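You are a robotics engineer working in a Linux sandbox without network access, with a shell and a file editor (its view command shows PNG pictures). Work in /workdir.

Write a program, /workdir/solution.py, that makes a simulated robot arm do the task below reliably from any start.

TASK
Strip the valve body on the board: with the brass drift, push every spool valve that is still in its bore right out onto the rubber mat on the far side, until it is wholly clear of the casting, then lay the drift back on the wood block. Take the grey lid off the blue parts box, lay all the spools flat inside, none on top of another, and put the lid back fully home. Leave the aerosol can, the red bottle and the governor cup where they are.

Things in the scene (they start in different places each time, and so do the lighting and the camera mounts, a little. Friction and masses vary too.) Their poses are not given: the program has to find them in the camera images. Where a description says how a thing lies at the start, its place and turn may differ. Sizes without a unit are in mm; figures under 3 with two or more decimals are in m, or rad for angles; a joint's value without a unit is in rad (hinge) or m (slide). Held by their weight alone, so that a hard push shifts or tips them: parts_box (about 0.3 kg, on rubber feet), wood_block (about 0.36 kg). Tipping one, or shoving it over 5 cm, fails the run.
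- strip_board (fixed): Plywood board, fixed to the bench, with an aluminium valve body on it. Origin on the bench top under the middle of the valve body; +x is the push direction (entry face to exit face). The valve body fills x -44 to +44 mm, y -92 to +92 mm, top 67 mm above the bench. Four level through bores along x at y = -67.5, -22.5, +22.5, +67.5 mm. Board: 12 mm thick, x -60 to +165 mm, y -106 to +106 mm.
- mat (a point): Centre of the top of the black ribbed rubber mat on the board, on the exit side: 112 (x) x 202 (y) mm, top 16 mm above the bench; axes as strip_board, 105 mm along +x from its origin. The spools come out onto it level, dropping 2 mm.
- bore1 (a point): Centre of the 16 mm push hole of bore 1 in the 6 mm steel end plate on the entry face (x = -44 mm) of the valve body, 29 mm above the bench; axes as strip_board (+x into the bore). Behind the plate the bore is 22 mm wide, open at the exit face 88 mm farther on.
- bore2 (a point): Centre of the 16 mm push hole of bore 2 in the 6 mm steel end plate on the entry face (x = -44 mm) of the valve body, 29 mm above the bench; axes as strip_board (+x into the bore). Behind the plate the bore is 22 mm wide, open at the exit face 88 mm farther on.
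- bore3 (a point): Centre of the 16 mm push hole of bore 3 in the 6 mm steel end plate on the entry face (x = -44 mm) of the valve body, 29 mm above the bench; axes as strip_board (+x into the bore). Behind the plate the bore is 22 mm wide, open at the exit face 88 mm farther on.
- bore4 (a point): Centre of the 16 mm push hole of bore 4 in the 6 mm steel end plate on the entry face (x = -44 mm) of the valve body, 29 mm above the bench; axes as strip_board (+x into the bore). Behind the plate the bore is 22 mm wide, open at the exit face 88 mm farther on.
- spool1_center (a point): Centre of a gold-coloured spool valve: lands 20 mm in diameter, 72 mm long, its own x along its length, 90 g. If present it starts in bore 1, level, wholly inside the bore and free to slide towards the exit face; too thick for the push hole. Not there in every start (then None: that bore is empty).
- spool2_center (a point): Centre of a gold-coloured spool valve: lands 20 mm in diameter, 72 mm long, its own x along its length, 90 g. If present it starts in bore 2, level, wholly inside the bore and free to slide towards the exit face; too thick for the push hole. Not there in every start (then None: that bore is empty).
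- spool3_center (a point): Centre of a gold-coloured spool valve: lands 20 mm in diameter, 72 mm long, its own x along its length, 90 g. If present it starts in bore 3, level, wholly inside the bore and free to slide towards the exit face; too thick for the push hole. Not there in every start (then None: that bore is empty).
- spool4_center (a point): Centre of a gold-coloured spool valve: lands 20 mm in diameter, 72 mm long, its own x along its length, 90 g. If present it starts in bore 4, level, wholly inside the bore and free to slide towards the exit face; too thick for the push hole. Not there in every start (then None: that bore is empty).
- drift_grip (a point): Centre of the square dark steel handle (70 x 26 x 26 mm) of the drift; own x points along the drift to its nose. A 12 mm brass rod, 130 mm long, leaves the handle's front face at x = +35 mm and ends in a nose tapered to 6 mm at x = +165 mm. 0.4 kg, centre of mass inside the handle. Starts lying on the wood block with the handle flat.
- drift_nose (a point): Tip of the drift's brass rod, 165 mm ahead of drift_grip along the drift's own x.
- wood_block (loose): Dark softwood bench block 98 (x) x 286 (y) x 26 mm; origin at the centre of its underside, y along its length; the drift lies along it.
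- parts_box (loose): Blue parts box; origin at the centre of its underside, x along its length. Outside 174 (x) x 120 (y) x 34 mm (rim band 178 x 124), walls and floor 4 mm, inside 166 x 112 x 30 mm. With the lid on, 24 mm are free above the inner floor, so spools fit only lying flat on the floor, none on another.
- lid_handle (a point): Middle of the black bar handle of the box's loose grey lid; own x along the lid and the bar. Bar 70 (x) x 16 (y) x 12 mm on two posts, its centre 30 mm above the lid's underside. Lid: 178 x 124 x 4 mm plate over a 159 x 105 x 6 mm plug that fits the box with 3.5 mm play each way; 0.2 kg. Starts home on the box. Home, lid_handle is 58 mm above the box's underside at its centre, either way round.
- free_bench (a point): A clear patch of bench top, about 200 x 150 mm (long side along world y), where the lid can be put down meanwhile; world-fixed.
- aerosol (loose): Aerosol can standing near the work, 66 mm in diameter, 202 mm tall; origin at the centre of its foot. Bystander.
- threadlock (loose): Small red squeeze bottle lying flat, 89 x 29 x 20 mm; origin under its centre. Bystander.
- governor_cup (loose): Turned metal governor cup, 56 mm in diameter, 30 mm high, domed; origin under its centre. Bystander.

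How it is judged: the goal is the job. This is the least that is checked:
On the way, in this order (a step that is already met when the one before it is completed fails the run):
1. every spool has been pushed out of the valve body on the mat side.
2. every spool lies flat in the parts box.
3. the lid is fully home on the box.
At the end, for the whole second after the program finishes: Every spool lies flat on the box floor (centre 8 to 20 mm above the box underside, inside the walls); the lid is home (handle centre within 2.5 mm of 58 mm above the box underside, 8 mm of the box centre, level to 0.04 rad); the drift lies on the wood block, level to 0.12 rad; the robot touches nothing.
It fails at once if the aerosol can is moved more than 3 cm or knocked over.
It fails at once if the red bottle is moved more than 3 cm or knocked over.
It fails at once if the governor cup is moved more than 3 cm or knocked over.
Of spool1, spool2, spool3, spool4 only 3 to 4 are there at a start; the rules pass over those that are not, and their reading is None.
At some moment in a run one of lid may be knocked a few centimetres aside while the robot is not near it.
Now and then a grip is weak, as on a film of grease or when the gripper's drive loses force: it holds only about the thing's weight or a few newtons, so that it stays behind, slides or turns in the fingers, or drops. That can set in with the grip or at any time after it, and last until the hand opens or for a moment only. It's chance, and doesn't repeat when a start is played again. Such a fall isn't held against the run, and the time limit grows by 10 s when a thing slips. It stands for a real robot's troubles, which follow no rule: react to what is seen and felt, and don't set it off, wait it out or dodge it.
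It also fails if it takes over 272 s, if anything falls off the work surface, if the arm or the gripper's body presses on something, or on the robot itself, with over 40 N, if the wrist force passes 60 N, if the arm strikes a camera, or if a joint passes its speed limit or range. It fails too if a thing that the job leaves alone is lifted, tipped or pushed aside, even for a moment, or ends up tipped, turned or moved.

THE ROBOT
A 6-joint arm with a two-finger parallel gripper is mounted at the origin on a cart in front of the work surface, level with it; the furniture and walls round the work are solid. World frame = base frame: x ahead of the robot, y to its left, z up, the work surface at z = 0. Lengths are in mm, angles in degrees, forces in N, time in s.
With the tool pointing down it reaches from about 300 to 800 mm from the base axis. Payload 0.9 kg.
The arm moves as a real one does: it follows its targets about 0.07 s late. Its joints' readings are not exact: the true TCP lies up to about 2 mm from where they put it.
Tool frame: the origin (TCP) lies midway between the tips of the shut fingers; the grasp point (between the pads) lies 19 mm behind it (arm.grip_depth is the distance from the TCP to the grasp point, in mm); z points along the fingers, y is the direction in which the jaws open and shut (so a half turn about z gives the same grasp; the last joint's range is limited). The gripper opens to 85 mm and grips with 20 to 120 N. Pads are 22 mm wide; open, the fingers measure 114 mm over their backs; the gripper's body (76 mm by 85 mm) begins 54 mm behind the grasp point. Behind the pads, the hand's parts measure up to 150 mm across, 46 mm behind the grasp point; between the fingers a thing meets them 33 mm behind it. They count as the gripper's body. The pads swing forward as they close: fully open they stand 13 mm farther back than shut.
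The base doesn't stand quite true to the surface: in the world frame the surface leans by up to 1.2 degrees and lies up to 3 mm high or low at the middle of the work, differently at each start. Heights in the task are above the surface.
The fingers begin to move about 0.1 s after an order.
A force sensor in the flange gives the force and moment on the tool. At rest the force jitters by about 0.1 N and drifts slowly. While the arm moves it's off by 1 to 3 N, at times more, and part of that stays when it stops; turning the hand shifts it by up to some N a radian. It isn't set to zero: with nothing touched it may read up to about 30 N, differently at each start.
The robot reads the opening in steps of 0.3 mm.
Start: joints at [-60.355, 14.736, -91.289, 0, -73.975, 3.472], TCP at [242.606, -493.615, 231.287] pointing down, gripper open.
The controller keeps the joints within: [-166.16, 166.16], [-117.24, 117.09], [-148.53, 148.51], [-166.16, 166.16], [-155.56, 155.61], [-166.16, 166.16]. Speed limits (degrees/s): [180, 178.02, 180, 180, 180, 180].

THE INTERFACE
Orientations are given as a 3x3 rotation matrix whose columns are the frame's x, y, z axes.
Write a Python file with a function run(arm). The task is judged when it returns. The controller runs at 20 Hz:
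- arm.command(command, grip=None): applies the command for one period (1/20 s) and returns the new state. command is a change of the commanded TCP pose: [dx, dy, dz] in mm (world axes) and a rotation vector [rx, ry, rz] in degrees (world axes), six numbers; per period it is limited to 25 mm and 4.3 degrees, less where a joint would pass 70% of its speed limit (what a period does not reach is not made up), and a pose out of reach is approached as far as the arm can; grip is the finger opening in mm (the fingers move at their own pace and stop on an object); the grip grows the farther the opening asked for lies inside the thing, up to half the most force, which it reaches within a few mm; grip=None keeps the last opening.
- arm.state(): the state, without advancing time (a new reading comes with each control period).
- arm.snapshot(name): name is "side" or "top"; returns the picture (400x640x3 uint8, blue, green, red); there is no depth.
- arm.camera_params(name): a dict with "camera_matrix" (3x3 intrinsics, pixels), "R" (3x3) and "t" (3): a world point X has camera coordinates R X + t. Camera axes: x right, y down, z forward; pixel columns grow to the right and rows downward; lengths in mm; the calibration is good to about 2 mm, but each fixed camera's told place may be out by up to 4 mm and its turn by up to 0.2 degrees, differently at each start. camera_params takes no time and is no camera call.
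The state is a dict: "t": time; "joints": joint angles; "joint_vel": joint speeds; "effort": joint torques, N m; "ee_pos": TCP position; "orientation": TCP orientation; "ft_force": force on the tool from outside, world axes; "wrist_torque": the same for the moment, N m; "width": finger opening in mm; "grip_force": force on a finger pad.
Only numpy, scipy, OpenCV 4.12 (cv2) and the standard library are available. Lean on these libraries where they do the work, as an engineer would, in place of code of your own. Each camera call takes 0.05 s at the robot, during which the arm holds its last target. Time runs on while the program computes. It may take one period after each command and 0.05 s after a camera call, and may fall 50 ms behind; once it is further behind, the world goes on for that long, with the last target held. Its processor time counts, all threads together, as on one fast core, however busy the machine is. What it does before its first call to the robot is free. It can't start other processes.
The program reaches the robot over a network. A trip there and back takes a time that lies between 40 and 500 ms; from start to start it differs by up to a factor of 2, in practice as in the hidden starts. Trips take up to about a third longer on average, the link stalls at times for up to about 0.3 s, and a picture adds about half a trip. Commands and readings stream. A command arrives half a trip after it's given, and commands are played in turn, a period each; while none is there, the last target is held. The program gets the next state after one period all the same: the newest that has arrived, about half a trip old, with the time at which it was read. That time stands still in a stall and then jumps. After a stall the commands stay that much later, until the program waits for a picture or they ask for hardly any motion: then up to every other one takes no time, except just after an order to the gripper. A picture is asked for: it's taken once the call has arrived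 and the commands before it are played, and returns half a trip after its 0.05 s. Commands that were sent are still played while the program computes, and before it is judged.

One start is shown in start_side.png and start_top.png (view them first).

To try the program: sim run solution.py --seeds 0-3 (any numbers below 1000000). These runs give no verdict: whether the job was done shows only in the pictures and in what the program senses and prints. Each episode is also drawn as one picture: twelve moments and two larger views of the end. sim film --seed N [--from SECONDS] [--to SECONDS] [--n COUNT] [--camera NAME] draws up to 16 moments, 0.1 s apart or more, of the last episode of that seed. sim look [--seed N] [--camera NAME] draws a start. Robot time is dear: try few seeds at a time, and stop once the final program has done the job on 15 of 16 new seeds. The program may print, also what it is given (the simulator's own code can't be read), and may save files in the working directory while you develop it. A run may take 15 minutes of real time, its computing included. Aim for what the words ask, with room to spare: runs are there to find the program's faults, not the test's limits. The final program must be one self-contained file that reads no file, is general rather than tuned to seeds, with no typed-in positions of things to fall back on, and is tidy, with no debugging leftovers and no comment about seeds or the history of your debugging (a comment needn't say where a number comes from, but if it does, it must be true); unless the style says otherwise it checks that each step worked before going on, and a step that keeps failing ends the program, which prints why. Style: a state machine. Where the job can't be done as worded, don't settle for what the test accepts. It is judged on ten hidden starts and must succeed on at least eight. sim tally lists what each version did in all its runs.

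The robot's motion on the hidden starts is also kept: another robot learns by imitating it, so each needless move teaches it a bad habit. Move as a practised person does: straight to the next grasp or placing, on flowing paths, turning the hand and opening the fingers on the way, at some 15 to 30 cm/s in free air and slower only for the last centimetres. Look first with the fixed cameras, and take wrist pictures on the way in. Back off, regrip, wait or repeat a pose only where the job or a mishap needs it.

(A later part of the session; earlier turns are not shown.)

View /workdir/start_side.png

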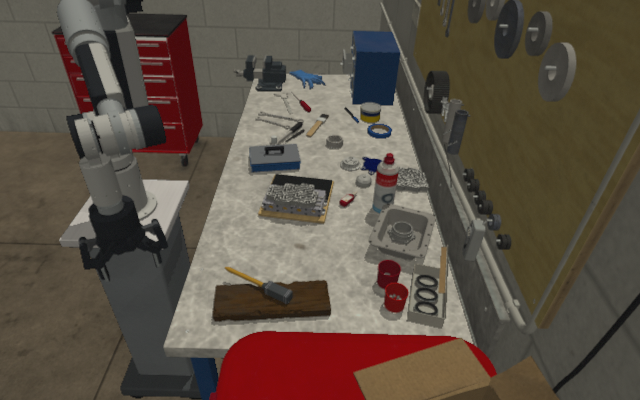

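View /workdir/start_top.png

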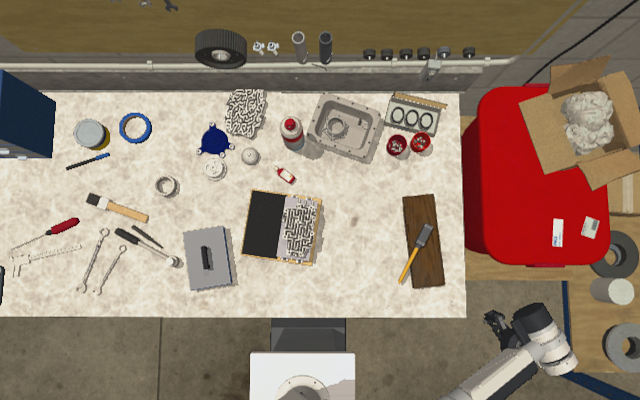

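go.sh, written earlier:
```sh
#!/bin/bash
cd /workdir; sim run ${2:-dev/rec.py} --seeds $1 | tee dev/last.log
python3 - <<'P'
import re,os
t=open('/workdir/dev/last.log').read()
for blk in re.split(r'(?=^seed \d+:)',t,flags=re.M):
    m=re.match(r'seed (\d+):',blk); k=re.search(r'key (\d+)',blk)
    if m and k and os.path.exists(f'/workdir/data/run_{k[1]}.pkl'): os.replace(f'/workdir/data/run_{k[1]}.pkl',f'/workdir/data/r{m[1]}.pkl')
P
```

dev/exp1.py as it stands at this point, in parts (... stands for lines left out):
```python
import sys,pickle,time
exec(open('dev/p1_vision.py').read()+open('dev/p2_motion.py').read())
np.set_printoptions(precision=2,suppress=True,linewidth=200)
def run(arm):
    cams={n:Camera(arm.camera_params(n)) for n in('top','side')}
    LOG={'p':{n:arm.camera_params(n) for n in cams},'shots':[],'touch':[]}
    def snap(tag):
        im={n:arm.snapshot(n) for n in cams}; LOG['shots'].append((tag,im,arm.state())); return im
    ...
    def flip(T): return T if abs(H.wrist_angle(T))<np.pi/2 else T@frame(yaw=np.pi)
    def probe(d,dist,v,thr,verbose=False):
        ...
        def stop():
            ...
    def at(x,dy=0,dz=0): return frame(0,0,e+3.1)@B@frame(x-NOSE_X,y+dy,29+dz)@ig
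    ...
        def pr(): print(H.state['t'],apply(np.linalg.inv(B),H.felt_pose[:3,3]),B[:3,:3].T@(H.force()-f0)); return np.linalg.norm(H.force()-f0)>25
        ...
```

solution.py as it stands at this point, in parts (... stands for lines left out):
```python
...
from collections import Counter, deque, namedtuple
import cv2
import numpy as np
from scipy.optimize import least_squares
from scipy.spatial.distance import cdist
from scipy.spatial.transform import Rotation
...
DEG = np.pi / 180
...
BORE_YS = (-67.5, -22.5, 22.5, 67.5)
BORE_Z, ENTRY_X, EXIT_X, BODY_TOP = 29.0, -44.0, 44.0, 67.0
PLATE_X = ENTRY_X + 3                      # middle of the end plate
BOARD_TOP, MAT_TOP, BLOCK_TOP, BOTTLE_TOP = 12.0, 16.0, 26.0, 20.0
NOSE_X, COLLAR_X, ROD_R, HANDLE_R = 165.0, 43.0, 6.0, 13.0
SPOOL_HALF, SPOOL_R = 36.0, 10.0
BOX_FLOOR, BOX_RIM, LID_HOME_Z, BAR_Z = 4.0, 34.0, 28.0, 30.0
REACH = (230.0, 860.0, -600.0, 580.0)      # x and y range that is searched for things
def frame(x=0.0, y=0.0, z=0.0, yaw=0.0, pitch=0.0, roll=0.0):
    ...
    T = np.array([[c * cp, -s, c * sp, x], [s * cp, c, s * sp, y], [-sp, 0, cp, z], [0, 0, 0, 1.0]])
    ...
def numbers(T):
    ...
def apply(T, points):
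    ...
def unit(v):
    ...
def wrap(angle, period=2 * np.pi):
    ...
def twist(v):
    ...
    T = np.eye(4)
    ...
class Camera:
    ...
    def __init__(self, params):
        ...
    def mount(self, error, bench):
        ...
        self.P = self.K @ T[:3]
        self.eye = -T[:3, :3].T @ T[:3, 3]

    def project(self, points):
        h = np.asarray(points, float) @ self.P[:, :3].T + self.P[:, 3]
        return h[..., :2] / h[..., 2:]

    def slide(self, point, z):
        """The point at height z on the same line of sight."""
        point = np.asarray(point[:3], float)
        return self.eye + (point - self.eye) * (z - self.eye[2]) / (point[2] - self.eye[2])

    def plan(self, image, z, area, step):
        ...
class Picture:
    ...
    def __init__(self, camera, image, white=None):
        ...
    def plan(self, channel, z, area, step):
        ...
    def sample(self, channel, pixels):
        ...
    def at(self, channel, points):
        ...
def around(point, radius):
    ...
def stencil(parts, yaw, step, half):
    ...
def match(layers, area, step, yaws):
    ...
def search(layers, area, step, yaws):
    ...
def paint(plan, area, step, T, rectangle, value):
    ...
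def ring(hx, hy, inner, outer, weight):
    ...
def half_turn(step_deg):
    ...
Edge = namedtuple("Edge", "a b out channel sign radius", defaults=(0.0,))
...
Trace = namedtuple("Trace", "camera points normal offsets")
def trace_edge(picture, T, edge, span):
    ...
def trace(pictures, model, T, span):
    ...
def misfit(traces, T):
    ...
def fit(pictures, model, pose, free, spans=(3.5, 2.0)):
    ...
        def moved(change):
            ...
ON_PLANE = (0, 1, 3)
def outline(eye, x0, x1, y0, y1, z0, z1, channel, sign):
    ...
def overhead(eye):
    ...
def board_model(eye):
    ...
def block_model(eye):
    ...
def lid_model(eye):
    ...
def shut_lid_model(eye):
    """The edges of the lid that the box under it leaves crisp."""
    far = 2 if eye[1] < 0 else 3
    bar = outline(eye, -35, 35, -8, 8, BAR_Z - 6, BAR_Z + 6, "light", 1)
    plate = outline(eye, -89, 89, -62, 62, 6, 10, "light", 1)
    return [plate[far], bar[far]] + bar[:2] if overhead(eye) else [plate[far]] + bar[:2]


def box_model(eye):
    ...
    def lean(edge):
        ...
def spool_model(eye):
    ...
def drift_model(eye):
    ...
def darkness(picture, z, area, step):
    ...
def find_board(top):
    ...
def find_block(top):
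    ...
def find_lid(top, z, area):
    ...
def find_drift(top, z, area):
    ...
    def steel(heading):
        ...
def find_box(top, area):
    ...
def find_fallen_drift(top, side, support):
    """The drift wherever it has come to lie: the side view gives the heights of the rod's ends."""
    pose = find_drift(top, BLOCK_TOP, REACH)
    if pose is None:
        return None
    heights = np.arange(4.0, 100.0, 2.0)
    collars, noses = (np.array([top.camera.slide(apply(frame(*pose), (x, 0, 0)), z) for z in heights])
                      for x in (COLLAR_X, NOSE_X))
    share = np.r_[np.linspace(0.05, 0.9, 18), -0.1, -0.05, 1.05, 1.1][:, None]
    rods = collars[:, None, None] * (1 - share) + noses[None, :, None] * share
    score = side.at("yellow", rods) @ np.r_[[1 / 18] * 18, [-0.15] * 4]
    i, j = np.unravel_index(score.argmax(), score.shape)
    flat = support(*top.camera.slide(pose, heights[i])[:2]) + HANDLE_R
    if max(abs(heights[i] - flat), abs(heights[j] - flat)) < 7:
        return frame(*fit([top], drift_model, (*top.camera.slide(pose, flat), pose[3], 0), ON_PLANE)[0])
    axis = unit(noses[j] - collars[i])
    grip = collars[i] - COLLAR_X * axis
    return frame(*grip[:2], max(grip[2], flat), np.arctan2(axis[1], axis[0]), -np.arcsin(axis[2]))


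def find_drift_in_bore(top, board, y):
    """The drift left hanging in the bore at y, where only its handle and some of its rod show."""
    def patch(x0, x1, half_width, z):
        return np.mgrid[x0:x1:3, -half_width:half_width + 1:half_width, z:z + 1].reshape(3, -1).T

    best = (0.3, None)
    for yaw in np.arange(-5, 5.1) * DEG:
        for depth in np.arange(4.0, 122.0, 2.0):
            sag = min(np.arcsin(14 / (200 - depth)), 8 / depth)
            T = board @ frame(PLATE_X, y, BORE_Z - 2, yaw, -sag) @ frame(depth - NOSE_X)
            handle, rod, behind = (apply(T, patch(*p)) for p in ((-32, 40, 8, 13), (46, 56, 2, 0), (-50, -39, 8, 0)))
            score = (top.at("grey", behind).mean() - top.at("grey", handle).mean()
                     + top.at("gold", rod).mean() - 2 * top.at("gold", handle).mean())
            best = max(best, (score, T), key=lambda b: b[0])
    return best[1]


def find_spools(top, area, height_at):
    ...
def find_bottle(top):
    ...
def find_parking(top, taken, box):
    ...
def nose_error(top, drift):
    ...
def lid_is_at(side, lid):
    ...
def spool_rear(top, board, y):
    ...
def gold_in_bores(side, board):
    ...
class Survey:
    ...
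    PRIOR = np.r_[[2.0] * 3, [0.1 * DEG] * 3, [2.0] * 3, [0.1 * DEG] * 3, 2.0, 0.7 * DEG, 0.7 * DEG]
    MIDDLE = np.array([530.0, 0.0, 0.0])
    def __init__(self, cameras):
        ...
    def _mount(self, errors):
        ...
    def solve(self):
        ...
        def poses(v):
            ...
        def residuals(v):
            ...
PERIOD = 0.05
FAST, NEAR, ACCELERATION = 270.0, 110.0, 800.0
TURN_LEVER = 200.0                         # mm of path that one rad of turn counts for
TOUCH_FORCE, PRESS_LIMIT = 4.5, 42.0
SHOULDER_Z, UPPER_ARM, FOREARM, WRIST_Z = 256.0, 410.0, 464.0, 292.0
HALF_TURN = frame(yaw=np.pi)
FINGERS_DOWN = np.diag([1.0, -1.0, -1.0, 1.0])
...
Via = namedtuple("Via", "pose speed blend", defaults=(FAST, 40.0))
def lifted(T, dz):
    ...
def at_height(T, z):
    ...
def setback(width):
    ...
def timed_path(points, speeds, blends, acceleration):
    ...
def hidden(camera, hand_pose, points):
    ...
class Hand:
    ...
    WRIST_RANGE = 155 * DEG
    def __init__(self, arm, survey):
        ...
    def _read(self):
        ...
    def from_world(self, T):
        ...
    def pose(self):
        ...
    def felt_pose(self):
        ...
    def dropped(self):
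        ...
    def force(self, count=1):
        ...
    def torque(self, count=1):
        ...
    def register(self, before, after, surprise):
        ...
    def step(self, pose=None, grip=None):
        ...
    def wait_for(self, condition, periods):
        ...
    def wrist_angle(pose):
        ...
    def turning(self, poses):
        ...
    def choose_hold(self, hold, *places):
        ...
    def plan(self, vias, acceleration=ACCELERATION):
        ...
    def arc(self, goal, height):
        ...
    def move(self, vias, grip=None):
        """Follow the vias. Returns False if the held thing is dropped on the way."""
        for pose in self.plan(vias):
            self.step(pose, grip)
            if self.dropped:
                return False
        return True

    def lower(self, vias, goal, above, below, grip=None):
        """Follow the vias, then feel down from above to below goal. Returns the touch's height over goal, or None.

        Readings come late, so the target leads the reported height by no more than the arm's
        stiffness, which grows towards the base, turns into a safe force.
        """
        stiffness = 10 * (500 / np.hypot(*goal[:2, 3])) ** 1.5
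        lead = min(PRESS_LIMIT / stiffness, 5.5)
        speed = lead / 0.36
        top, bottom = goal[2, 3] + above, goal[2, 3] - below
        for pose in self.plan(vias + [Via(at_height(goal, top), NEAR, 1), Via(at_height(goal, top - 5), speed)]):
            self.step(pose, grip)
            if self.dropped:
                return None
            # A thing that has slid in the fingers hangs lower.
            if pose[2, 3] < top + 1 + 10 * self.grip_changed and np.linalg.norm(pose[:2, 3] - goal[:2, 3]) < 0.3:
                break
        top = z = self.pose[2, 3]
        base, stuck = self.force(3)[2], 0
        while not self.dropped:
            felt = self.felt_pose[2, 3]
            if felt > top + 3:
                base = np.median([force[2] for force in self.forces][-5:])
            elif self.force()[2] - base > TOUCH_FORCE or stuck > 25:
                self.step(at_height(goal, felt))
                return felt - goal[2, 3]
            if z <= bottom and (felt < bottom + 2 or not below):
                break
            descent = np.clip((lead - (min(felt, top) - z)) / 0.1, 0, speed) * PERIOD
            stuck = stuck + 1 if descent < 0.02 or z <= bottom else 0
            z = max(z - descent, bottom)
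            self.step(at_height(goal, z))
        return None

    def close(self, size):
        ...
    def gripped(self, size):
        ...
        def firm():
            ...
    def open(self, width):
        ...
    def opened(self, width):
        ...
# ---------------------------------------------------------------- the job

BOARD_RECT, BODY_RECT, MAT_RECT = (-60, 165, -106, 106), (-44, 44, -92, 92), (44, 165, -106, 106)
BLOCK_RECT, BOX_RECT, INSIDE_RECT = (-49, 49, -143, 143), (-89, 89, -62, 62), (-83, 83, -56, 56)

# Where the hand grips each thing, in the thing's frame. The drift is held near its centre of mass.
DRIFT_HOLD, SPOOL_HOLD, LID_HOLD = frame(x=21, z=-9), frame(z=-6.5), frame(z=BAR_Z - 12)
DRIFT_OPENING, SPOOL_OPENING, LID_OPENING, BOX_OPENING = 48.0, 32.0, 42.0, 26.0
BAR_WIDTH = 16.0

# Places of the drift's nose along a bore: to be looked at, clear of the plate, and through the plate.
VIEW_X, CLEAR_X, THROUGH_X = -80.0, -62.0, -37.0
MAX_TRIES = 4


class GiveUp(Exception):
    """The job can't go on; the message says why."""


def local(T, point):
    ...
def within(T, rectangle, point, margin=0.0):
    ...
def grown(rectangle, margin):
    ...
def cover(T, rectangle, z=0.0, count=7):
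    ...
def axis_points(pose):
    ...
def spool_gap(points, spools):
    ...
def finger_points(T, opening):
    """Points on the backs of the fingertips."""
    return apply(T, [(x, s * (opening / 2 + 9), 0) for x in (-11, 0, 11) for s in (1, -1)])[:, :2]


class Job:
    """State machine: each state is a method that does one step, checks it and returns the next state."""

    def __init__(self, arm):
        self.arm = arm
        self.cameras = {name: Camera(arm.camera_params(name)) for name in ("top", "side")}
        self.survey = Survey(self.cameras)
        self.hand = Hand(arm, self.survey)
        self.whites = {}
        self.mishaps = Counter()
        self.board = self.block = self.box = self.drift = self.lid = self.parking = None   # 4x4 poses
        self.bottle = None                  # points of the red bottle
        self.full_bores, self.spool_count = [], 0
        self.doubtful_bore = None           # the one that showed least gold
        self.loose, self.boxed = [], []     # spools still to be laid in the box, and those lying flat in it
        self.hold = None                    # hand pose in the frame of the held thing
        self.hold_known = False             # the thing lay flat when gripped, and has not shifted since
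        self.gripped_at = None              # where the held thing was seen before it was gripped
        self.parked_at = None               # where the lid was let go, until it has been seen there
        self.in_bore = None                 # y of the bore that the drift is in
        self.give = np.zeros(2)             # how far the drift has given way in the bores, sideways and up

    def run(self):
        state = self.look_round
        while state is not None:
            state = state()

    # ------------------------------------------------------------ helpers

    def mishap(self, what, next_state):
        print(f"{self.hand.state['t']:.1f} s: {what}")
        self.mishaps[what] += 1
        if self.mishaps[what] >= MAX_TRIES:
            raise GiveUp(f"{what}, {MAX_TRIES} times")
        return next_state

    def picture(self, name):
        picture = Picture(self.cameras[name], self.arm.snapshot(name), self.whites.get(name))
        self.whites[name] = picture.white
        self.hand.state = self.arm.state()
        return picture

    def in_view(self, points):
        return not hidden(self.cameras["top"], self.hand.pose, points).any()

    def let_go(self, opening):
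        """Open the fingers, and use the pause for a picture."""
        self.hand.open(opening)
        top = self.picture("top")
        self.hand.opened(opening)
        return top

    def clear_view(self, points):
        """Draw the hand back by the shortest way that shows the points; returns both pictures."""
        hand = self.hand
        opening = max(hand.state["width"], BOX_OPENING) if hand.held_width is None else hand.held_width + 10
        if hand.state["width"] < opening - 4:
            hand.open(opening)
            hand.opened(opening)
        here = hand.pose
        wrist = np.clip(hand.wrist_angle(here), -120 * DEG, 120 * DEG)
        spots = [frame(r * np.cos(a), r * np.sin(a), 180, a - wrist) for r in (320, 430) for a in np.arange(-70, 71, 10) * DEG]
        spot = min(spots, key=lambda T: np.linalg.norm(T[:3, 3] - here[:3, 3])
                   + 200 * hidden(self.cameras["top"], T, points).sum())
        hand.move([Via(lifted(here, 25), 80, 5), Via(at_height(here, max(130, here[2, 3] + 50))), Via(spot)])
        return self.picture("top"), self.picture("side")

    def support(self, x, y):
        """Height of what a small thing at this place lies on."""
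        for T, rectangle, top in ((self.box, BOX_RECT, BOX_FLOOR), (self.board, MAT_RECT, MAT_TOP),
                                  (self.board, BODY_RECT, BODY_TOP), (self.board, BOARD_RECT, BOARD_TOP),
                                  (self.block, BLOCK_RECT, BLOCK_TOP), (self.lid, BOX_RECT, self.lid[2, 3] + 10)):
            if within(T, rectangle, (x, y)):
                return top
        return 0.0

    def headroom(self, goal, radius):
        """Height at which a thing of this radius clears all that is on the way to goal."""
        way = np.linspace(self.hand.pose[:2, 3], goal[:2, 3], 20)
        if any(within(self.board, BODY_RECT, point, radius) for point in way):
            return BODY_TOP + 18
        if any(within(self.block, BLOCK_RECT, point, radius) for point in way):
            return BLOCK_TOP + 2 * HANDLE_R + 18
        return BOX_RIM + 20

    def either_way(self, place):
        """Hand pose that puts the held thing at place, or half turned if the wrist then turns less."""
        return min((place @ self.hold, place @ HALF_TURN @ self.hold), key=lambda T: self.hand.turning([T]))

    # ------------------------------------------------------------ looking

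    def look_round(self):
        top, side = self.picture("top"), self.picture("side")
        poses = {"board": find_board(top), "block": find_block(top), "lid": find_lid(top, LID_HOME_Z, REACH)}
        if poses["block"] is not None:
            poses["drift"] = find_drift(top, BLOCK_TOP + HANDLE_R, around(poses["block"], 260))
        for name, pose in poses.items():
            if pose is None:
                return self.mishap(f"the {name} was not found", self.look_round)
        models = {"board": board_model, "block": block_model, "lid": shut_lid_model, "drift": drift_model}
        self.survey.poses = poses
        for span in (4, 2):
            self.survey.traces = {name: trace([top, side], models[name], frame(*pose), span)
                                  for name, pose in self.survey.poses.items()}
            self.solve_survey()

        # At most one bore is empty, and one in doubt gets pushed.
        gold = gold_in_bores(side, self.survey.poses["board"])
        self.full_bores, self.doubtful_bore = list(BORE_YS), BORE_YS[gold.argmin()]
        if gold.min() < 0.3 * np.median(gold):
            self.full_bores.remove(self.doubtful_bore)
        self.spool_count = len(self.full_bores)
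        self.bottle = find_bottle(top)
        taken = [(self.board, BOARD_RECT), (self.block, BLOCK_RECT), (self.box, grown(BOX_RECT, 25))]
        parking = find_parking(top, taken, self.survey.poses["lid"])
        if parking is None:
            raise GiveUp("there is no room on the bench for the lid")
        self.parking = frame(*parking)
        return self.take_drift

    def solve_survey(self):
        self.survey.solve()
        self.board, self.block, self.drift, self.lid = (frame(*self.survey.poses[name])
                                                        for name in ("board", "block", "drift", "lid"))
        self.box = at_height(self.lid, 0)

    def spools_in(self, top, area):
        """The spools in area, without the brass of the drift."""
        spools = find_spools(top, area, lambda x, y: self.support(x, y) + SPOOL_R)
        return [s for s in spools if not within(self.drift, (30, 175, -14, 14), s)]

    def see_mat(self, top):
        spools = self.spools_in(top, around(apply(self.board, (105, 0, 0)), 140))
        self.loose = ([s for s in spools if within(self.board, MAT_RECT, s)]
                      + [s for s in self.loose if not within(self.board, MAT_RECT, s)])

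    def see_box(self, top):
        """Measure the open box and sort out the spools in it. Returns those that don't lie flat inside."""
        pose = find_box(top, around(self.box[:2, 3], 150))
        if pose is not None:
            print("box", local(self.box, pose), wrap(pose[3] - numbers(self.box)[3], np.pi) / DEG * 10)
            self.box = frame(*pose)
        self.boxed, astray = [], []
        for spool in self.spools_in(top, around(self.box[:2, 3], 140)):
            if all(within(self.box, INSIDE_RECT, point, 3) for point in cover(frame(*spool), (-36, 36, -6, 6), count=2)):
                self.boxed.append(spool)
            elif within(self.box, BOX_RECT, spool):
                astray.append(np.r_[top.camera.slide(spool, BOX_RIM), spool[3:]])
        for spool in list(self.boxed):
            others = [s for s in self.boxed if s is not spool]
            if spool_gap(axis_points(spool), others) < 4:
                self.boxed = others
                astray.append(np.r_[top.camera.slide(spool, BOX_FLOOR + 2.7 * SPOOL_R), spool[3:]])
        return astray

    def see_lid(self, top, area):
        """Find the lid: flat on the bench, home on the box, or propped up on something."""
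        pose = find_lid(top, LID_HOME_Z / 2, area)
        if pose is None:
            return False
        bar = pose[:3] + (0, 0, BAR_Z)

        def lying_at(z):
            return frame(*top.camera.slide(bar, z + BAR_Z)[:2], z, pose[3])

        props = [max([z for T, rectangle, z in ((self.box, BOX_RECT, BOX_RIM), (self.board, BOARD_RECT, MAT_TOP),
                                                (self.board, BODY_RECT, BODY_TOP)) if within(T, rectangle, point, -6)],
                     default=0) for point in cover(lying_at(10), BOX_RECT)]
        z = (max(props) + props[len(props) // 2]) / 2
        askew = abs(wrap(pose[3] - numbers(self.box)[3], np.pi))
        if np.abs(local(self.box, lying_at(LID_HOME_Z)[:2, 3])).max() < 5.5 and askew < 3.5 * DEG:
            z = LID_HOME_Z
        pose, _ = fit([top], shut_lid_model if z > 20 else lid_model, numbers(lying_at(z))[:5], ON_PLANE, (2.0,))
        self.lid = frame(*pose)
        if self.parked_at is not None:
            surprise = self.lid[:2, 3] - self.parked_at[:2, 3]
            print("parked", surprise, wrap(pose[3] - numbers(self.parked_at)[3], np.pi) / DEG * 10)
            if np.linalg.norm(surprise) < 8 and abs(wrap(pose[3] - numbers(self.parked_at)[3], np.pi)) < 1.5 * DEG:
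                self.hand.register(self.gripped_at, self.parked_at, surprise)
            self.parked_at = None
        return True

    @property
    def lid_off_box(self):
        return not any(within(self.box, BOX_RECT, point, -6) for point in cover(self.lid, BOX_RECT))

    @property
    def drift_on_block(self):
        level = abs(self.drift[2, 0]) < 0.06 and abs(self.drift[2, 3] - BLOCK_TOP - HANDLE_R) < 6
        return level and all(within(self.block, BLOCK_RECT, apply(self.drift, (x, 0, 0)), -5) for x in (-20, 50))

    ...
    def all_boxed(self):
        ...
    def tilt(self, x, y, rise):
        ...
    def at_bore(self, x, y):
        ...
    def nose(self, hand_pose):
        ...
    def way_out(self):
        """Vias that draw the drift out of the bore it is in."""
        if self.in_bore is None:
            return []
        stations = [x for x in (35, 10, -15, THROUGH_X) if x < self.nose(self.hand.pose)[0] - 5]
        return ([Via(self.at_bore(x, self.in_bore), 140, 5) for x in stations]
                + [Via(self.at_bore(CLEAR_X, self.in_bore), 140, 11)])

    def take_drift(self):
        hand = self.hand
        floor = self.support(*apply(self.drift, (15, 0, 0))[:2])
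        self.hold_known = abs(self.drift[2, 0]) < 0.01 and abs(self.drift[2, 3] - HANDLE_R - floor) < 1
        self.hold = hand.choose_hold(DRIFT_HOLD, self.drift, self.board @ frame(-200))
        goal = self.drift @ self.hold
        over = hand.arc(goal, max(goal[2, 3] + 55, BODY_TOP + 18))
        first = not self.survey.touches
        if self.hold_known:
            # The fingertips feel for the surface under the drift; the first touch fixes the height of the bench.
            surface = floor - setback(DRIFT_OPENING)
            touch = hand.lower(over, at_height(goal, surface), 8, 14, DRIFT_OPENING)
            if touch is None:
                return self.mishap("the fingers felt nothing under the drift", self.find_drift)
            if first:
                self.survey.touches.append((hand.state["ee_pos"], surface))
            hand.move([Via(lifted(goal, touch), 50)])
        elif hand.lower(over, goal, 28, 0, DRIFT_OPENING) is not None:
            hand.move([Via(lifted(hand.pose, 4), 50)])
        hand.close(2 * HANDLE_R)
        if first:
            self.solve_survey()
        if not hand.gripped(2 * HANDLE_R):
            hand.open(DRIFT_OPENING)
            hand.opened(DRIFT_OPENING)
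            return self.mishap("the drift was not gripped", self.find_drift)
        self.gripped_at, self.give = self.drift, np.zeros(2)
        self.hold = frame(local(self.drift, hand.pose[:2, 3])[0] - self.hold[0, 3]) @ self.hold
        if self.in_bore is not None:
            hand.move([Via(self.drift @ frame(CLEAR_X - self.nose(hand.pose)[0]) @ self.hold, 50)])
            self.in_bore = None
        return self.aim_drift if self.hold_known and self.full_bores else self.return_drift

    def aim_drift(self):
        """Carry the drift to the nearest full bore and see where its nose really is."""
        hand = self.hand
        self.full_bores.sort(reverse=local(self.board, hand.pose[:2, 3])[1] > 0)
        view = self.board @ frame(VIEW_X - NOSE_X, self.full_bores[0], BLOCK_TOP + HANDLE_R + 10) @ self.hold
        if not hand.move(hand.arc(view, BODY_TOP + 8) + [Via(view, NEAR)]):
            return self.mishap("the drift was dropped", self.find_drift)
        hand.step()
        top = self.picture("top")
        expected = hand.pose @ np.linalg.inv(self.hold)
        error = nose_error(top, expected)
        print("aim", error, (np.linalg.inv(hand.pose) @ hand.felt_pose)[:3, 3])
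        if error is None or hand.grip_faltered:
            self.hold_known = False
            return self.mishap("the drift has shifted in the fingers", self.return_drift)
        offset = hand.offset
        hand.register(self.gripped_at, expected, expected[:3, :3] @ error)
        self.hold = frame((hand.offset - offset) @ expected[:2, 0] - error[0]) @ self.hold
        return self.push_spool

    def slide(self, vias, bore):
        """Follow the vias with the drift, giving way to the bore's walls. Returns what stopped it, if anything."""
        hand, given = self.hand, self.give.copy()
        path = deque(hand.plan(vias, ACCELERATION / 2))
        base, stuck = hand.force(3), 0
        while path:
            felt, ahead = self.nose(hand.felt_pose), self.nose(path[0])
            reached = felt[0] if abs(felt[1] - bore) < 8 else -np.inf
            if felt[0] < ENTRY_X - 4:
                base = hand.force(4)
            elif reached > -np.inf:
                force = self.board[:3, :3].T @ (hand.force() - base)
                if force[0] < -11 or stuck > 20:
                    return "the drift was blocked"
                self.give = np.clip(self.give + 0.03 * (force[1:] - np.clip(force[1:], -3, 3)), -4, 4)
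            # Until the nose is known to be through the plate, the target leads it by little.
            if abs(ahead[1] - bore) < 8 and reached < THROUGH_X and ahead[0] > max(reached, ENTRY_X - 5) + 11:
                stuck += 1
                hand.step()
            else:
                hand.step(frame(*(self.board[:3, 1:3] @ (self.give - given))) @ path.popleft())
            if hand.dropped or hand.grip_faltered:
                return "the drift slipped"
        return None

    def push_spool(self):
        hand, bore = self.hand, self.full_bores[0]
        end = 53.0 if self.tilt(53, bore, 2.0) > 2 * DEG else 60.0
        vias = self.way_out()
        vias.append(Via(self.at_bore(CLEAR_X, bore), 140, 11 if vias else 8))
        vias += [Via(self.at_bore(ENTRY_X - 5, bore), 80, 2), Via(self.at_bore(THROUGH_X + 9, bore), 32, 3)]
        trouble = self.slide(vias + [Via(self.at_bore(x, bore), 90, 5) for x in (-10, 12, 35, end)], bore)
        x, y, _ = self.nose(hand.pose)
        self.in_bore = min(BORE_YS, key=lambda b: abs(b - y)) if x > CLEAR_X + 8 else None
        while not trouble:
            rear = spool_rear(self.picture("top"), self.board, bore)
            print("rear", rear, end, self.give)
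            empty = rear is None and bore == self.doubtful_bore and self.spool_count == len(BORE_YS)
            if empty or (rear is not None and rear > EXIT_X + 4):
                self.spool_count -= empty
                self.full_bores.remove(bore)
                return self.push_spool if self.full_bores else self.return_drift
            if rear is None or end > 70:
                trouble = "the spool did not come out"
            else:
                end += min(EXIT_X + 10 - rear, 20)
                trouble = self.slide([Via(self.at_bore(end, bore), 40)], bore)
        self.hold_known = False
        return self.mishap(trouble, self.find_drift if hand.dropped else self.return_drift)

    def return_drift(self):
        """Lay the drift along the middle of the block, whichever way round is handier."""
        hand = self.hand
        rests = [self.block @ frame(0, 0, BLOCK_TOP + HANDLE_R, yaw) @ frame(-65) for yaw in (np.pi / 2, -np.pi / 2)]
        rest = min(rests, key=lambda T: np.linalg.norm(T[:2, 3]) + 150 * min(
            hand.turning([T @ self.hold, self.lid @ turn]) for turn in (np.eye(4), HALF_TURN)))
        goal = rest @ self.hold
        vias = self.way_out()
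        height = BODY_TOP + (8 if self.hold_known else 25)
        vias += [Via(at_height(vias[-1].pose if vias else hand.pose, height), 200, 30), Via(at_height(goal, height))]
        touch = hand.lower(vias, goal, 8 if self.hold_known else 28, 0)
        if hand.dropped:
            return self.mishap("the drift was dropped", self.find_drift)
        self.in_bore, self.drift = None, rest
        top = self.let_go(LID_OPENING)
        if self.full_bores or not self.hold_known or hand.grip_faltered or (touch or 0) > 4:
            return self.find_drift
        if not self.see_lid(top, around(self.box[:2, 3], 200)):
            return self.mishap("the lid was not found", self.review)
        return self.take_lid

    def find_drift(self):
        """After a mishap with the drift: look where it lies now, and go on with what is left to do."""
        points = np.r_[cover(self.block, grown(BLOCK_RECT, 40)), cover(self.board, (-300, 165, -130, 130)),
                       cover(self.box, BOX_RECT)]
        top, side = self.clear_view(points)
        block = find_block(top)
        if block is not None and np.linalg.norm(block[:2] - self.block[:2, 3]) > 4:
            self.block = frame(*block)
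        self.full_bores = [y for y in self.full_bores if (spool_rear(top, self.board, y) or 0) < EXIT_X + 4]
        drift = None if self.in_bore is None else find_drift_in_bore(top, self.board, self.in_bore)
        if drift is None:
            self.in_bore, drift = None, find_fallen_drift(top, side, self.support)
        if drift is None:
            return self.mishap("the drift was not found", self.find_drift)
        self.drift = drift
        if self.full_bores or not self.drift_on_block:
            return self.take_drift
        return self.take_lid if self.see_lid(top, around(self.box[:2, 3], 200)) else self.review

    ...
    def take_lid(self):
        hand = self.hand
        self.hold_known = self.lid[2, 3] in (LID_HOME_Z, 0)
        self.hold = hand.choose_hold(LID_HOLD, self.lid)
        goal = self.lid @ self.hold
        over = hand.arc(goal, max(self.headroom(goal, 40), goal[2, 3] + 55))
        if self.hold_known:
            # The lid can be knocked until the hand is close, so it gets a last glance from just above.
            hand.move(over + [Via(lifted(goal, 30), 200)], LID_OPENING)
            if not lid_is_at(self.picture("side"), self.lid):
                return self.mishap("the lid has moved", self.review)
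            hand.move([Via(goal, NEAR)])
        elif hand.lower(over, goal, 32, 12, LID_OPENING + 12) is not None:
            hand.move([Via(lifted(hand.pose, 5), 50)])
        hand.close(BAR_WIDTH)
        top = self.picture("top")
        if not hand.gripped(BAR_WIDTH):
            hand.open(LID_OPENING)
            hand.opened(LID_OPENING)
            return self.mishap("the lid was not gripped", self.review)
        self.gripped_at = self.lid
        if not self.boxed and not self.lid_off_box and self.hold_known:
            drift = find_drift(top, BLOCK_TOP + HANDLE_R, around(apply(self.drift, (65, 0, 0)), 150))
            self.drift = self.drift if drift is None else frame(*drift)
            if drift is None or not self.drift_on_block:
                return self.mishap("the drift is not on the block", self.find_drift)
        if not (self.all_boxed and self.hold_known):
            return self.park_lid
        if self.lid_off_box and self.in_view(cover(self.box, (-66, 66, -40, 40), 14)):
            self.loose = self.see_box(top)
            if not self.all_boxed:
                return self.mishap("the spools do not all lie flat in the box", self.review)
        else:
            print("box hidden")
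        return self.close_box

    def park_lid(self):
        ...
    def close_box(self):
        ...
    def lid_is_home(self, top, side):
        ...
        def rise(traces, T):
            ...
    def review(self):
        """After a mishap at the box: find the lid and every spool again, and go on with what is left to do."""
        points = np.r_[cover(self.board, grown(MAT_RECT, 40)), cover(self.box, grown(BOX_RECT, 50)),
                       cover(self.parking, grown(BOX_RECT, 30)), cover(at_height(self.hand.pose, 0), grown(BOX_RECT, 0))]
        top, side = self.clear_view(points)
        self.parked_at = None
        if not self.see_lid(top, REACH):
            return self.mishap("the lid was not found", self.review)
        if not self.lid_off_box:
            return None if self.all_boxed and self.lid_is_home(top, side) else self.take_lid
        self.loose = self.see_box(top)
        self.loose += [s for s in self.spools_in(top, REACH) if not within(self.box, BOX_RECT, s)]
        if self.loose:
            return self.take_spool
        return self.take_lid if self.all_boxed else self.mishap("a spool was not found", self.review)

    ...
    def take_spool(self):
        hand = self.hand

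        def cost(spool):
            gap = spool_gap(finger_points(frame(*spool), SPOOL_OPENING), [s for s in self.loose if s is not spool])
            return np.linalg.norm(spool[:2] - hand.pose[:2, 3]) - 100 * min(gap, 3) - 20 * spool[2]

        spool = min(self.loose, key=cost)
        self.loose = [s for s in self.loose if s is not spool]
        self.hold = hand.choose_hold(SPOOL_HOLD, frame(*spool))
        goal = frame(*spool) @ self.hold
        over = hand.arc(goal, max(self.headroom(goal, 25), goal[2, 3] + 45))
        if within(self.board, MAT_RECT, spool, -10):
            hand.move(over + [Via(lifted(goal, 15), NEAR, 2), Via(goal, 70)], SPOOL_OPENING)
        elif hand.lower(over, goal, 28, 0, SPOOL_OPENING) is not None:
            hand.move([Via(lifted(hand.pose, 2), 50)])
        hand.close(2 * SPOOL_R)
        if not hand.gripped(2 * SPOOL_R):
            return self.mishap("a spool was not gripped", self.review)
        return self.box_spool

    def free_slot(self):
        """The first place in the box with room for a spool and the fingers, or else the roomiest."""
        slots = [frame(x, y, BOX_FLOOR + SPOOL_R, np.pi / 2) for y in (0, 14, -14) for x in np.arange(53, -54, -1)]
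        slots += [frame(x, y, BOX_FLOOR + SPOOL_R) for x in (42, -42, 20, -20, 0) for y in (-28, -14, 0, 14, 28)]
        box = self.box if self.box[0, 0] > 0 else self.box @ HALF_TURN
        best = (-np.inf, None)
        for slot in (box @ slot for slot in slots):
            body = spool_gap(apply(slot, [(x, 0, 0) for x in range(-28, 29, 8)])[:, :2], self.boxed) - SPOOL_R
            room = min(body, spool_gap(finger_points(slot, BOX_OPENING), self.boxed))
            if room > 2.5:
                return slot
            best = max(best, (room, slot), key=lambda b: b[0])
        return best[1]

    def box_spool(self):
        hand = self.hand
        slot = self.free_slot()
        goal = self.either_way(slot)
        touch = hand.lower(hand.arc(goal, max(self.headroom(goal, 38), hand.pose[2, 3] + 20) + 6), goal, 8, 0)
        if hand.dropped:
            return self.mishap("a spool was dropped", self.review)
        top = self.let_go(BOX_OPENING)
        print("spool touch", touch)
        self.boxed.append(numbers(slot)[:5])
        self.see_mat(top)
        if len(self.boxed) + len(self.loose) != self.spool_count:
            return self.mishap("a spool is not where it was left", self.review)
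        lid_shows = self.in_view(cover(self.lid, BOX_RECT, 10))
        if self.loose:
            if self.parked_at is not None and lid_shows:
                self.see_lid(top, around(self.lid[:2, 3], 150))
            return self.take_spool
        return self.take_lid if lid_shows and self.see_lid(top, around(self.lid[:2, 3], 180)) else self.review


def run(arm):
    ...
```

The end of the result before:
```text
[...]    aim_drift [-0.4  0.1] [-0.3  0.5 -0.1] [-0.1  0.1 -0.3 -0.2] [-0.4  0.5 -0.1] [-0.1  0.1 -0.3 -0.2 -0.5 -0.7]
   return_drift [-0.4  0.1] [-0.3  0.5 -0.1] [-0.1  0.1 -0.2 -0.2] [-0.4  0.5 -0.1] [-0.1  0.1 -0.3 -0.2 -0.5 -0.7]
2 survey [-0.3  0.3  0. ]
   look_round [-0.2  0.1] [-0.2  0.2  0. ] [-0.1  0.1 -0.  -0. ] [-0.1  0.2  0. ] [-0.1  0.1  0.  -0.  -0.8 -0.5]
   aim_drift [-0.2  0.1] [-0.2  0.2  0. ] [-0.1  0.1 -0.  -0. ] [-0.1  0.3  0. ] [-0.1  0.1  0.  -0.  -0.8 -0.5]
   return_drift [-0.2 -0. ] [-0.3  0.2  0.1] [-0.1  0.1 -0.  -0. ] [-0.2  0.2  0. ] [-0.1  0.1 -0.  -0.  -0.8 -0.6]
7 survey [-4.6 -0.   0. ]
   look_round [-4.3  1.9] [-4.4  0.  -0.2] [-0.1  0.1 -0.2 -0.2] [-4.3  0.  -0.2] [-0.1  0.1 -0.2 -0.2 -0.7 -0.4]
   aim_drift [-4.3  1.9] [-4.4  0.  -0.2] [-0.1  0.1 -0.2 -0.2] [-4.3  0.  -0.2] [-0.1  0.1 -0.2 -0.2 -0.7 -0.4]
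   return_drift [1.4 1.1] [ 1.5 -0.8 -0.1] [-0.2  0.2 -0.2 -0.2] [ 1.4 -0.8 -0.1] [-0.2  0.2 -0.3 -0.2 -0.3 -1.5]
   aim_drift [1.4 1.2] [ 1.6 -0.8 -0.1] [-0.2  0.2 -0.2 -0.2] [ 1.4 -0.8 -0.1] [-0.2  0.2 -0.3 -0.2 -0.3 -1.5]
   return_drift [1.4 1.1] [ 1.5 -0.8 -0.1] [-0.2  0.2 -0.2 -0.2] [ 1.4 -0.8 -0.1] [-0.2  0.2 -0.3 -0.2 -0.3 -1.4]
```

```bash
cd /workdir; python3 - <<'E'
def sub(s,a,b,new):
    i=s.index(a); j=s.index(b,i); return s[:i]+new+s[j:]
def rep(s,a,b):
    assert a in s,a
    return s.replace(a,b)
s=open('dev/p1_vision.py').read()
s=rep(s,'''    pose = find_drift(top, BLOCK_TOP, REACH)
    if pose is None:
        return None
''','''    pose = find_drift(top, BLOCK_TOP, REACH)
    if pose is None or top.at("gold", apply(frame(*pose), [(x, 0, 0) for x in range(50, 156, 3)])).mean() < 0.85:
        return None
''')
s=rep(s,'''            score = (top.at("grey", behind).mean() - top.at("grey", handle).mean()
                     + top.at("gold", rod).mean() - 2 * top.at("gold", handle).mean())
''','''            score = (top.at("gold", rod).mean() - 2 * top.at("gold", handle).mean()
                     + 0.5 * (top.at("grey", behind).mean() - top.at("grey", handle).mean()))
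''').replace("best = (0.3, None)","best = (0.6, None)")
s=rep(s,'''    return [plate[far], bar[far]] + bar[:2] if overhead(eye) else [plate[far]] + bar[:2]''','''    ends = outline(eye, -89, 89, -62, 62, 6, 10, "light", 0)[:2]
    return [plate[far]] + bar[:2] + ([bar[far]] + ends if overhead(eye) else [])''')
open('dev/p1_vision.py','w').write(s)

s=open('dev/p2_motion.py').read()
s=sub(s,'    def move(','    def lower(','''    def travel(self, vias, grip):
        """Step along the vias until the held thing is dropped; the fingers move once they are clear of the start."""
        start = self.pose
        for pose in self.plan(vias):
            self.step(pose, grip if np.linalg.norm(pose[:3, 3] - start[:3, 3]) > 38 else None)
            if self.dropped:
                return
            yield pose

    def move(self, vias, grip=None):
        for _ in self.travel(vias, grip):
            pass

''')
s=rep(s,'''        for pose in self.plan(vias + [Via(at_height(goal, top), NEAR, 1), Via(at_height(goal, top - 5), speed)]):
            self.step(pose, grip)
            if self.dropped:
                return None
''','''        for pose in self.travel(vias + [Via(at_height(goal, top), NEAR, 1), Via(at_height(goal, top - 5), speed)], grip):
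''')
open('dev/p2_motion.py','w').write(s)

s=open('dev/p3_job.py').read()
s=rep(s,"48.0, 32.0, 42.0, 26.0","48.0, 32.0, 42.0, 25.0")
s=rep(s,"MAX_TRIES = 4","RISE = 2.0                                 # a tilted rod rides this far above the hole's centre\nMAX_TRIES, MAX_VISITS = 4, 12")
s=rep(s,'''        state = self.look_round
        while state is not None:
            state = state()
''','''        state, visits = self.look_round, Counter()
        while state is not None:
            visits[state] += 1
            if visits[state] > MAX_VISITS:
                raise GiveUp(f"the step {state.__name__} keeps coming round without finishing the job")
            state = state()
''')
s=rep(s,"        self.in_bore = None                 #","        self.box_opened = self.drift_stowed = False\n        self.in_bore = None                 #")
s=sub(s,"    def tilt(","    def nose(",'''    def tilt(self, x, y):
        """Nose-down tilt about the push hole that takes the handle over the block and the bottle.

        The nose is at x in the bore at y. The tilt is limited to what the rod's play in the bore allows.
        """
        to_board = np.linalg.inv(self.board)
        block = cover(to_board @ self.block, BLOCK_RECT, BLOCK_TOP + 4.5, 20)
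        bottle = apply(to_board, self.bottle + (0, 0, 3))
        points = np.r_[block[np.abs(block[:, 1] - y) < 35], bottle[np.abs(bottle[:, 1] - y) < 45]]
        points = points[(points[:, 0] > x - 232) & (points[:, 0] < -65)]
        need = np.max((points[:, 2] - (BORE_Z + RISE - HANDLE_R)) / (PLATE_X - points[:, 0]), initial=0)
        play = (4.6 + RISE) / max(min(x - 14, EXIT_X) - PLATE_X, 1)
        return np.arctan(min(need, play, 0.105))

    def at_bore(self, x, y):
        """Hand pose that puts the drift's nose at x in the bore at y."""
        tilt = self.tilt(x, y)
        rise = (RISE - 0.5) * np.clip((x - CLEAR_X) / 45, 0, 1) if tilt else 0.0
        hole = self.board @ frame(PLATE_X, y + self.give[0], BORE_Z + rise + self.give[1], 0, tilt)
        return hole @ frame(x - PLATE_X - NOSE_X) @ self.hold

''')
s=sub(s,"    def take_drift(","    def slide(",'''    def take_drift(self):
        hand, first = self.hand, not self.survey.touches
        floor = self.support(*apply(self.drift, (15, 0, 0))[:2])
        self.hold_known = abs(self.drift[2, 0]) < 0.01 and abs(self.drift[2, 3] - HANDLE_R - floor) < 1
        self.hold = hand.choose_hold(DRIFT_HOLD, self.drift, self.board @ frame(-200))
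        goal = self.drift @ self.hold
        over = hand.arc(goal, max(goal[2, 3] + 55, BODY_TOP + 18))
        opening = DRIFT_OPENING if floor == BLOCK_TOP else DRIFT_OPENING - 8
        if self.hold_known:
            # The fingertips feel for the surface under the drift; the first touch fixes the height of the bench.
            surface = floor - setback(opening)
            touch = hand.lower(over, at_height(goal, surface), 8 if floor == BLOCK_TOP else 32, 12, opening)
            if touch is None:
                return self.mishap("the fingers felt nothing under the drift", self.find_drift)
            if first:
                self.survey.touches.append((hand.state["ee_pos"], surface))
            self.hold_known = first or touch < 4
            hand.move([Via(lifted(goal, touch if self.hold_known else touch - 3), 50)])
        elif hand.lower(over, goal, 28, 0, opening) is not None:
            hand.move([Via(lifted(hand.pose, 3), 50)])
        hand.close(2 * HANDLE_R)
        if first:
            self.solve_survey()
        if not hand.gripped(2 * HANDLE_R):
            hand.open(opening)
            hand.opened(opening)
            return self.mishap("the drift was not gripped", self.find_drift)
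        self.gripped_at, self.give = self.drift, np.zeros(2)
        self.hold = frame(local(self.drift, hand.pose[:2, 3])[0] - self.hold[0, 3]) @ self.hold
        if self.in_bore is not None:
            back = (CLEAR_X - self.nose(hand.pose)[0]) * unit(self.drift[:3, 0] * (1, 1, 0))
            hand.move([Via(lifted(hand.pose, 2), 20, 2), Via(frame(*back) @ lifted(hand.pose, 2), 45)])
        return self.aim_drift if self.hold_known and self.full_bores else self.return_drift

    def aim_drift(self):
        """Carry the drift to the nearest full bore and see where its nose really is."""
        hand = self.hand
        self.full_bores.sort(reverse=local(self.board, hand.pose[:2, 3])[1] > 0)
        bore = self.full_bores[0]
        height = BLOCK_TOP + HANDLE_R + 9 if self.tilt(VIEW_X, bore) else BORE_Z + 7
        view = self.board @ frame(VIEW_X - NOSE_X, bore, height) @ self.hold
        hand.move(hand.arc(view, BODY_TOP + 8) + [Via(lifted(view, 8), NEAR, 2), Via(view, 50)])
        if hand.dropped:
            return self.mishap("the drift was dropped", self.find_drift)
        top = self.picture("top")
        expected = hand.felt_pose @ np.linalg.inv(self.hold)
        error = nose_error(top, expected)
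        print("aim", error, (np.linalg.inv(hand.pose) @ hand.felt_pose)[:3, 3])
        if error is None or hand.grip_faltered:
            self.hold_known = False
            return self.mishap("the drift has shifted in the fingers", self.return_drift)
        offset = hand.offset
        hand.register(self.gripped_at, expected, expected[:3, :3] @ error)
        self.hold = frame((hand.offset - offset) @ expected[:2, 0] - error[0]) @ self.hold
        return self.push_spool

''')
s=rep(s,"if force[0] < -11 or stuck > 20:","if force[0] < (-11 if reached < THROUGH_X + 10 else -20) or stuck > 20:")
s=rep(s,"self.give + 0.03 *","self.give + 0.04 *")
s=rep(s,"end = 53.0 if self.tilt(53, bore, 2.0) > 2 * DEG else 60.0","end, speed = (52.0, 60.0) if self.tilt(35, bore) > 2 * DEG else (60.0, 90.0)")
s=rep(s,"Via(self.at_bore(x, bore), 90, 5)","Via(self.at_bore(x, bore), speed, 5)")
s=rep(s,"Via(self.at_bore(CLEAR_X, bore), 140, 11 if vias else 8)","Via(self.at_bore(CLEAR_X, bore), 140 if vias else 70, 11)")
s=rep(s,'''        vias = self.way_out()
        height''','''        vias = self.way_out()
        height''')
s=rep(s,'''        drift = None if self.in_bore is None else find_drift_in_bore(top, self.board, self.in_bore)
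        if drift is None:
            self.in_bore, drift = None, find_fallen_drift(top, side, self.support)
''','''        drift = find_fallen_drift(top, side, self.support)
        if self.in_bore is not None:
            if drift is None or within(self.board, (ENTRY_X - 6, 80, -92, 92), apply(drift, (NOSE_X, 0, 0))):
                drift = find_drift_in_bore(top, self.board, self.in_bore)
            else:
                self.in_bore = None
''')
s=rep(s,'''        if np.abs(local(self.box, lying_at(LID_HOME_Z)[:2, 3])).max() < 5.5 and askew < 3.5 * DEG:
            z = LID_HOME_Z
''','''        astray = np.abs(local(self.box, lying_at(LID_HOME_Z)[:2, 3])).max()
        if (astray < 5.5 and askew < 3.5 * DEG) or (astray < 20 and not self.box_opened):
            z = LID_HOME_Z
''')
s=rep(s,'''        self.lid = frame(*pose)
        if self.parked_at''','''        self.lid = frame(*pose)
        if z == LID_HOME_Z and not self.box_opened:
            self.box = at_height(self.lid, 0)       # a knock on the shut lid takes the box along
        if self.parked_at''')
s=rep(s,'''        if not self.boxed and not self.lid_off_box and self.hold_known:
''','''        if not self.drift_stowed:
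''')
s=rep(s,'''                return self.mishap("the drift is not on the block", self.find_drift)
''','''                return self.mishap("the drift is not on the block", self.find_drift)
        self.box_opened = self.drift_stowed = True
''')
s=rep(s,"        if self.full_bores or not self.drift_on_block:\n            return self.take_drift\n","        self.drift_stowed = self.drift_on_block and not self.full_bores\n        if not self.drift_stowed:\n            return self.take_drift\n")
s=rep(s,"        if not self.lid_off_box:\n            return None","        if self.lid[2, 3] > 0:\n            return None")
s=rep(s,"if self.lid_off_box and self.in_view","if self.lid[2, 3] == 0 and self.in_view")
s=sub(s,"    @property\n    def lid_off_box","    @property\n    def drift_on","")
s=rep(s,"top.camera.slide(spool, BOX_RIM)","top.camera.slide(spool, BOX_RIM - SPOOL_R)")
s=rep(s,'''        if within(self.board, MAT_RECT, spool, -10):
''','''        self.hold_known = within(self.board, MAT_RECT, spool, -15)
        if self.hold_known:
''')
s=rep(s,"elif hand.lower(over, goal, 28, 0, SPOOL_OPENING) is not None:","elif hand.lower(over, goal, max(BOX_RIM + 4 - goal[2, 3], 20), 6 * (spool[2] > 28), SPOOL_OPENING) is not None:")
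s=rep(s,"np.arange(53, -54, -1)","np.arange(51, -52, -1)").replace("if room > 2.5:","if room > 2:")
s=rep(s,'''        touch = hand.lower(hand.arc(goal, max(self.headroom(goal, 38), hand.pose[2, 3] + 20) + 6), goal, 8, 0)''','''        height = max(self.headroom(goal, 38), hand.pose[2, 3] + 20) + (6 if self.hold_known else 20)
        touch = hand.lower(hand.arc(goal, height), goal, 8 if self.hold_known else 25, 0)''')
s=rep(s,'''        vias = self.way_out()
        height = BODY''','''        vias = self.way_out()
        height = BODY''')
open('dev/p3_job.py','w').write(s)
E
cat dev/p1_vision.py dev/p2_motion.py dev/p3_job.py > solution.py; dev/go.sh 3-6
```

```text
seed 3: ran (61.93 s, 1.48 s of it while the program computed)
  peaks (forces smoothed over 0.04 s; joint_speed as a share of its limit): {'wrist_N': 23.66, 'joint_speed': 0.41}
  printed:
    aim [-4.5  0.5  0. ] [0.2 0.2 0.7]
    rear 61.0 60.0 [0. 0.]
    rear 61.0 60.0 [0. 0.]
    rear 61.0 60.0 [0. 0.]
    rear 61.0 60.0 [0. 0.]
    park touch None
    box [-0.6 -0.4  0. ] -7.270125212278607
    spool touch None
    parked [-45.3  -2. ] -5.832053576037479
    spool touch None
    spool touch None
    spool touch None
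    box [-0. -0.  0.] -0.051176420091265905
    close touch None
    home [2.4 3.  0. ] -0.6782654201929879 -0.32975730694878325
    DONE
    FINAL lid [2.2 3.1 0. ] 0.4892278179449695
    look_round@0.0 take_drift@0.4 aim_drift@4.5 push_spool@6.6 push_spool@9.2 push_spool@12.7 push_spool@16.2 return_drift@19.7 take_lid@23.9 park_lid@29.2 take_spool@33.3 box_spool@35.2 take_spool@37.9 box_spool@39.9 take_spool@42.1 box_spool@44.0 take_spool@46.2 box_spool@48.1 take_lid@50.5 close_box@53.3
    offset [ 0.2 -4.3] give [0. 0.]
    key 586056
seed 4: ran (61.52 s, 1.39 s of it while the program computed)
  peaks (forces smoothed over 0.04 s; joint_speed as a share of its limit): {'wrist_N': 16.6, 'joint_speed': 0.42}
  printed:
    aim [-8.5  3.2  0. ] [0.6 0.3 0.8]
    rear 61.0 60.0 [ 0.  -0.3]
    rear 61.0 60.0 [ 0.  -0.7]
    rear 60.0 60.0 [ 0. -1.]
    rear 60.0 60.0 [ 0.  -1.7]
    park touch None
    box [-0.2 -0.7  0. ] 1.4655618113621351
    spool touch None
    parked [1.1 4.1] -1.2364877285937073
    spool touch None
    spool touch None
    spool touch None
    box [0. 0. 0.] -0.09649984979883604
    close touch None
    home [-1.5 -0.   0. ] -0.0341438633662431 1.0008204211658447
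    DONE
    FINAL lid [-1.5 -0.1  0. ] 0.21984591678558382
    look_round@0.0 take_drift@0.3 aim_drift@4.2 push_spool@6.4 push_spool@9.1 push_spool@12.6 push_spool@16.1 return_drift@19.6 take_lid@24.0 park_lid@28.6 take_spool@32.4 box_spool@34.6 take_spool@37.0 box_spool@39.2 take_spool@41.8 box_spool@43.8 take_spool@46.2 box_spool@48.3 take_lid@51.0 close_box@53.6
    offset [-2.8 -2.1] give [ 0.  -1.7]
    key 613922
seed 5: ran (61.86 s, 1.54 s of it while the program computed)
  peaks (forces smoothed over 0.04 s; joint_speed as a share of its limit): {'wrist_N': 16.35, 'joint_speed': 0.41}
  printed:
    aim [-5.   1.1  0. ] [0.7 0.  0.7]
    rear 60.0 60.0 [ 0.  -0.4]
    rear 60.0 60.0 [ 0.  -0.6]
    rear 60.0 60.0 [ 0.  -0.7]
    26.1 s: the lid was dropped
    park touch None
    box [-3.1  2.8  0. ] 0.752052875187635
    spool touch None
    parked [-0.2  3.8] 0.8314227130762617
    spool touch None
    spool touch None
    box [0. 0. 0.] 0.044923286220352965
    close touch None
    home [ 1.1 -0.4  0. ] 0.09167327625886842 -4.729285911021604
    DONE
    FINAL lid [ 1.  -0.4  0. ] 0.07723020790253807
    look_round@0.0 take_drift@0.3 aim_drift@4.5 push_spool@6.8 push_spool@9.3 push_spool@12.8 return_drift@16.3 take_lid@20.2 park_lid@25.6 review@26.1 take_lid@28.3 park_lid@30.9 take_spool@35.4 box_spool@37.8 take_spool@40.6 box_spool@42.8 take_spool@45.2 box_spool@47.3 take_lid@49.6 close_box@52.8
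    offset [-1.  -1.4] give [ 0.  -0.7]
    key 596876
seed 6: ran (59.91 s, 1.72 s of it while the program computed)
  peaks (forces smoothed over 0.04 s; joint_speed as a share of its limit): {'wrist_N': 21.69, 'joint_speed': 0.41}
  printed:
    aim [-2. -2.  0.] [0.8 0.1 0.9]
    rear 60.0 60.0 [0. 0.]
    rear 61.0 60.0 [0. 0.]
    rear 61.0 60.0 [0. 0.]
    park touch None
    box [0.8 1.3 0. ] 0.10487060367911388
    spool touch None
    parked [-1.3  2.6] 0.4060052877533615
    spool touch None
    40.9 s: a spool was dropped
    box [-0.  0.  0.] -0.12729544198047188
    spool touch None
    box [0. 0. 0.] 0.051672160208043064
    close touch None
    home [3.6 1.7 0. ] 0.056313895251232524 0.6163006886249851
    DONE
    FINAL lid [1.8 1.7 0. ] 0.569267002577692
    look_round@0.0 take_drift@0.3 aim_drift@4.4 push_spool@6.5 push_spool@9.1 push_spool@12.6 return_drift@16.0 take_lid@20.0 park_lid@25.4 take_spool@29.4 box_spool@31.2 take_spool@33.7 box_spool@35.9 take_spool@38.3 box_spool@40.4 review@40.9 take_spool@43.8 box_spool@46.5 take_lid@49.1 close_box@51.8
    offset [ 0.6 -1.5] give [0. 0.]
    key 584416
seed 3 drawn, picture: /workdir/pics/film_31_3.png
seed 4 drawn, picture: /workdir/pics/film_31_4.png
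seed 5 drawn, picture: /workdir/pics/film_31_5.png
seed 6 drawn, picture: /workdir/pics/film_31_6.png
4 run
```

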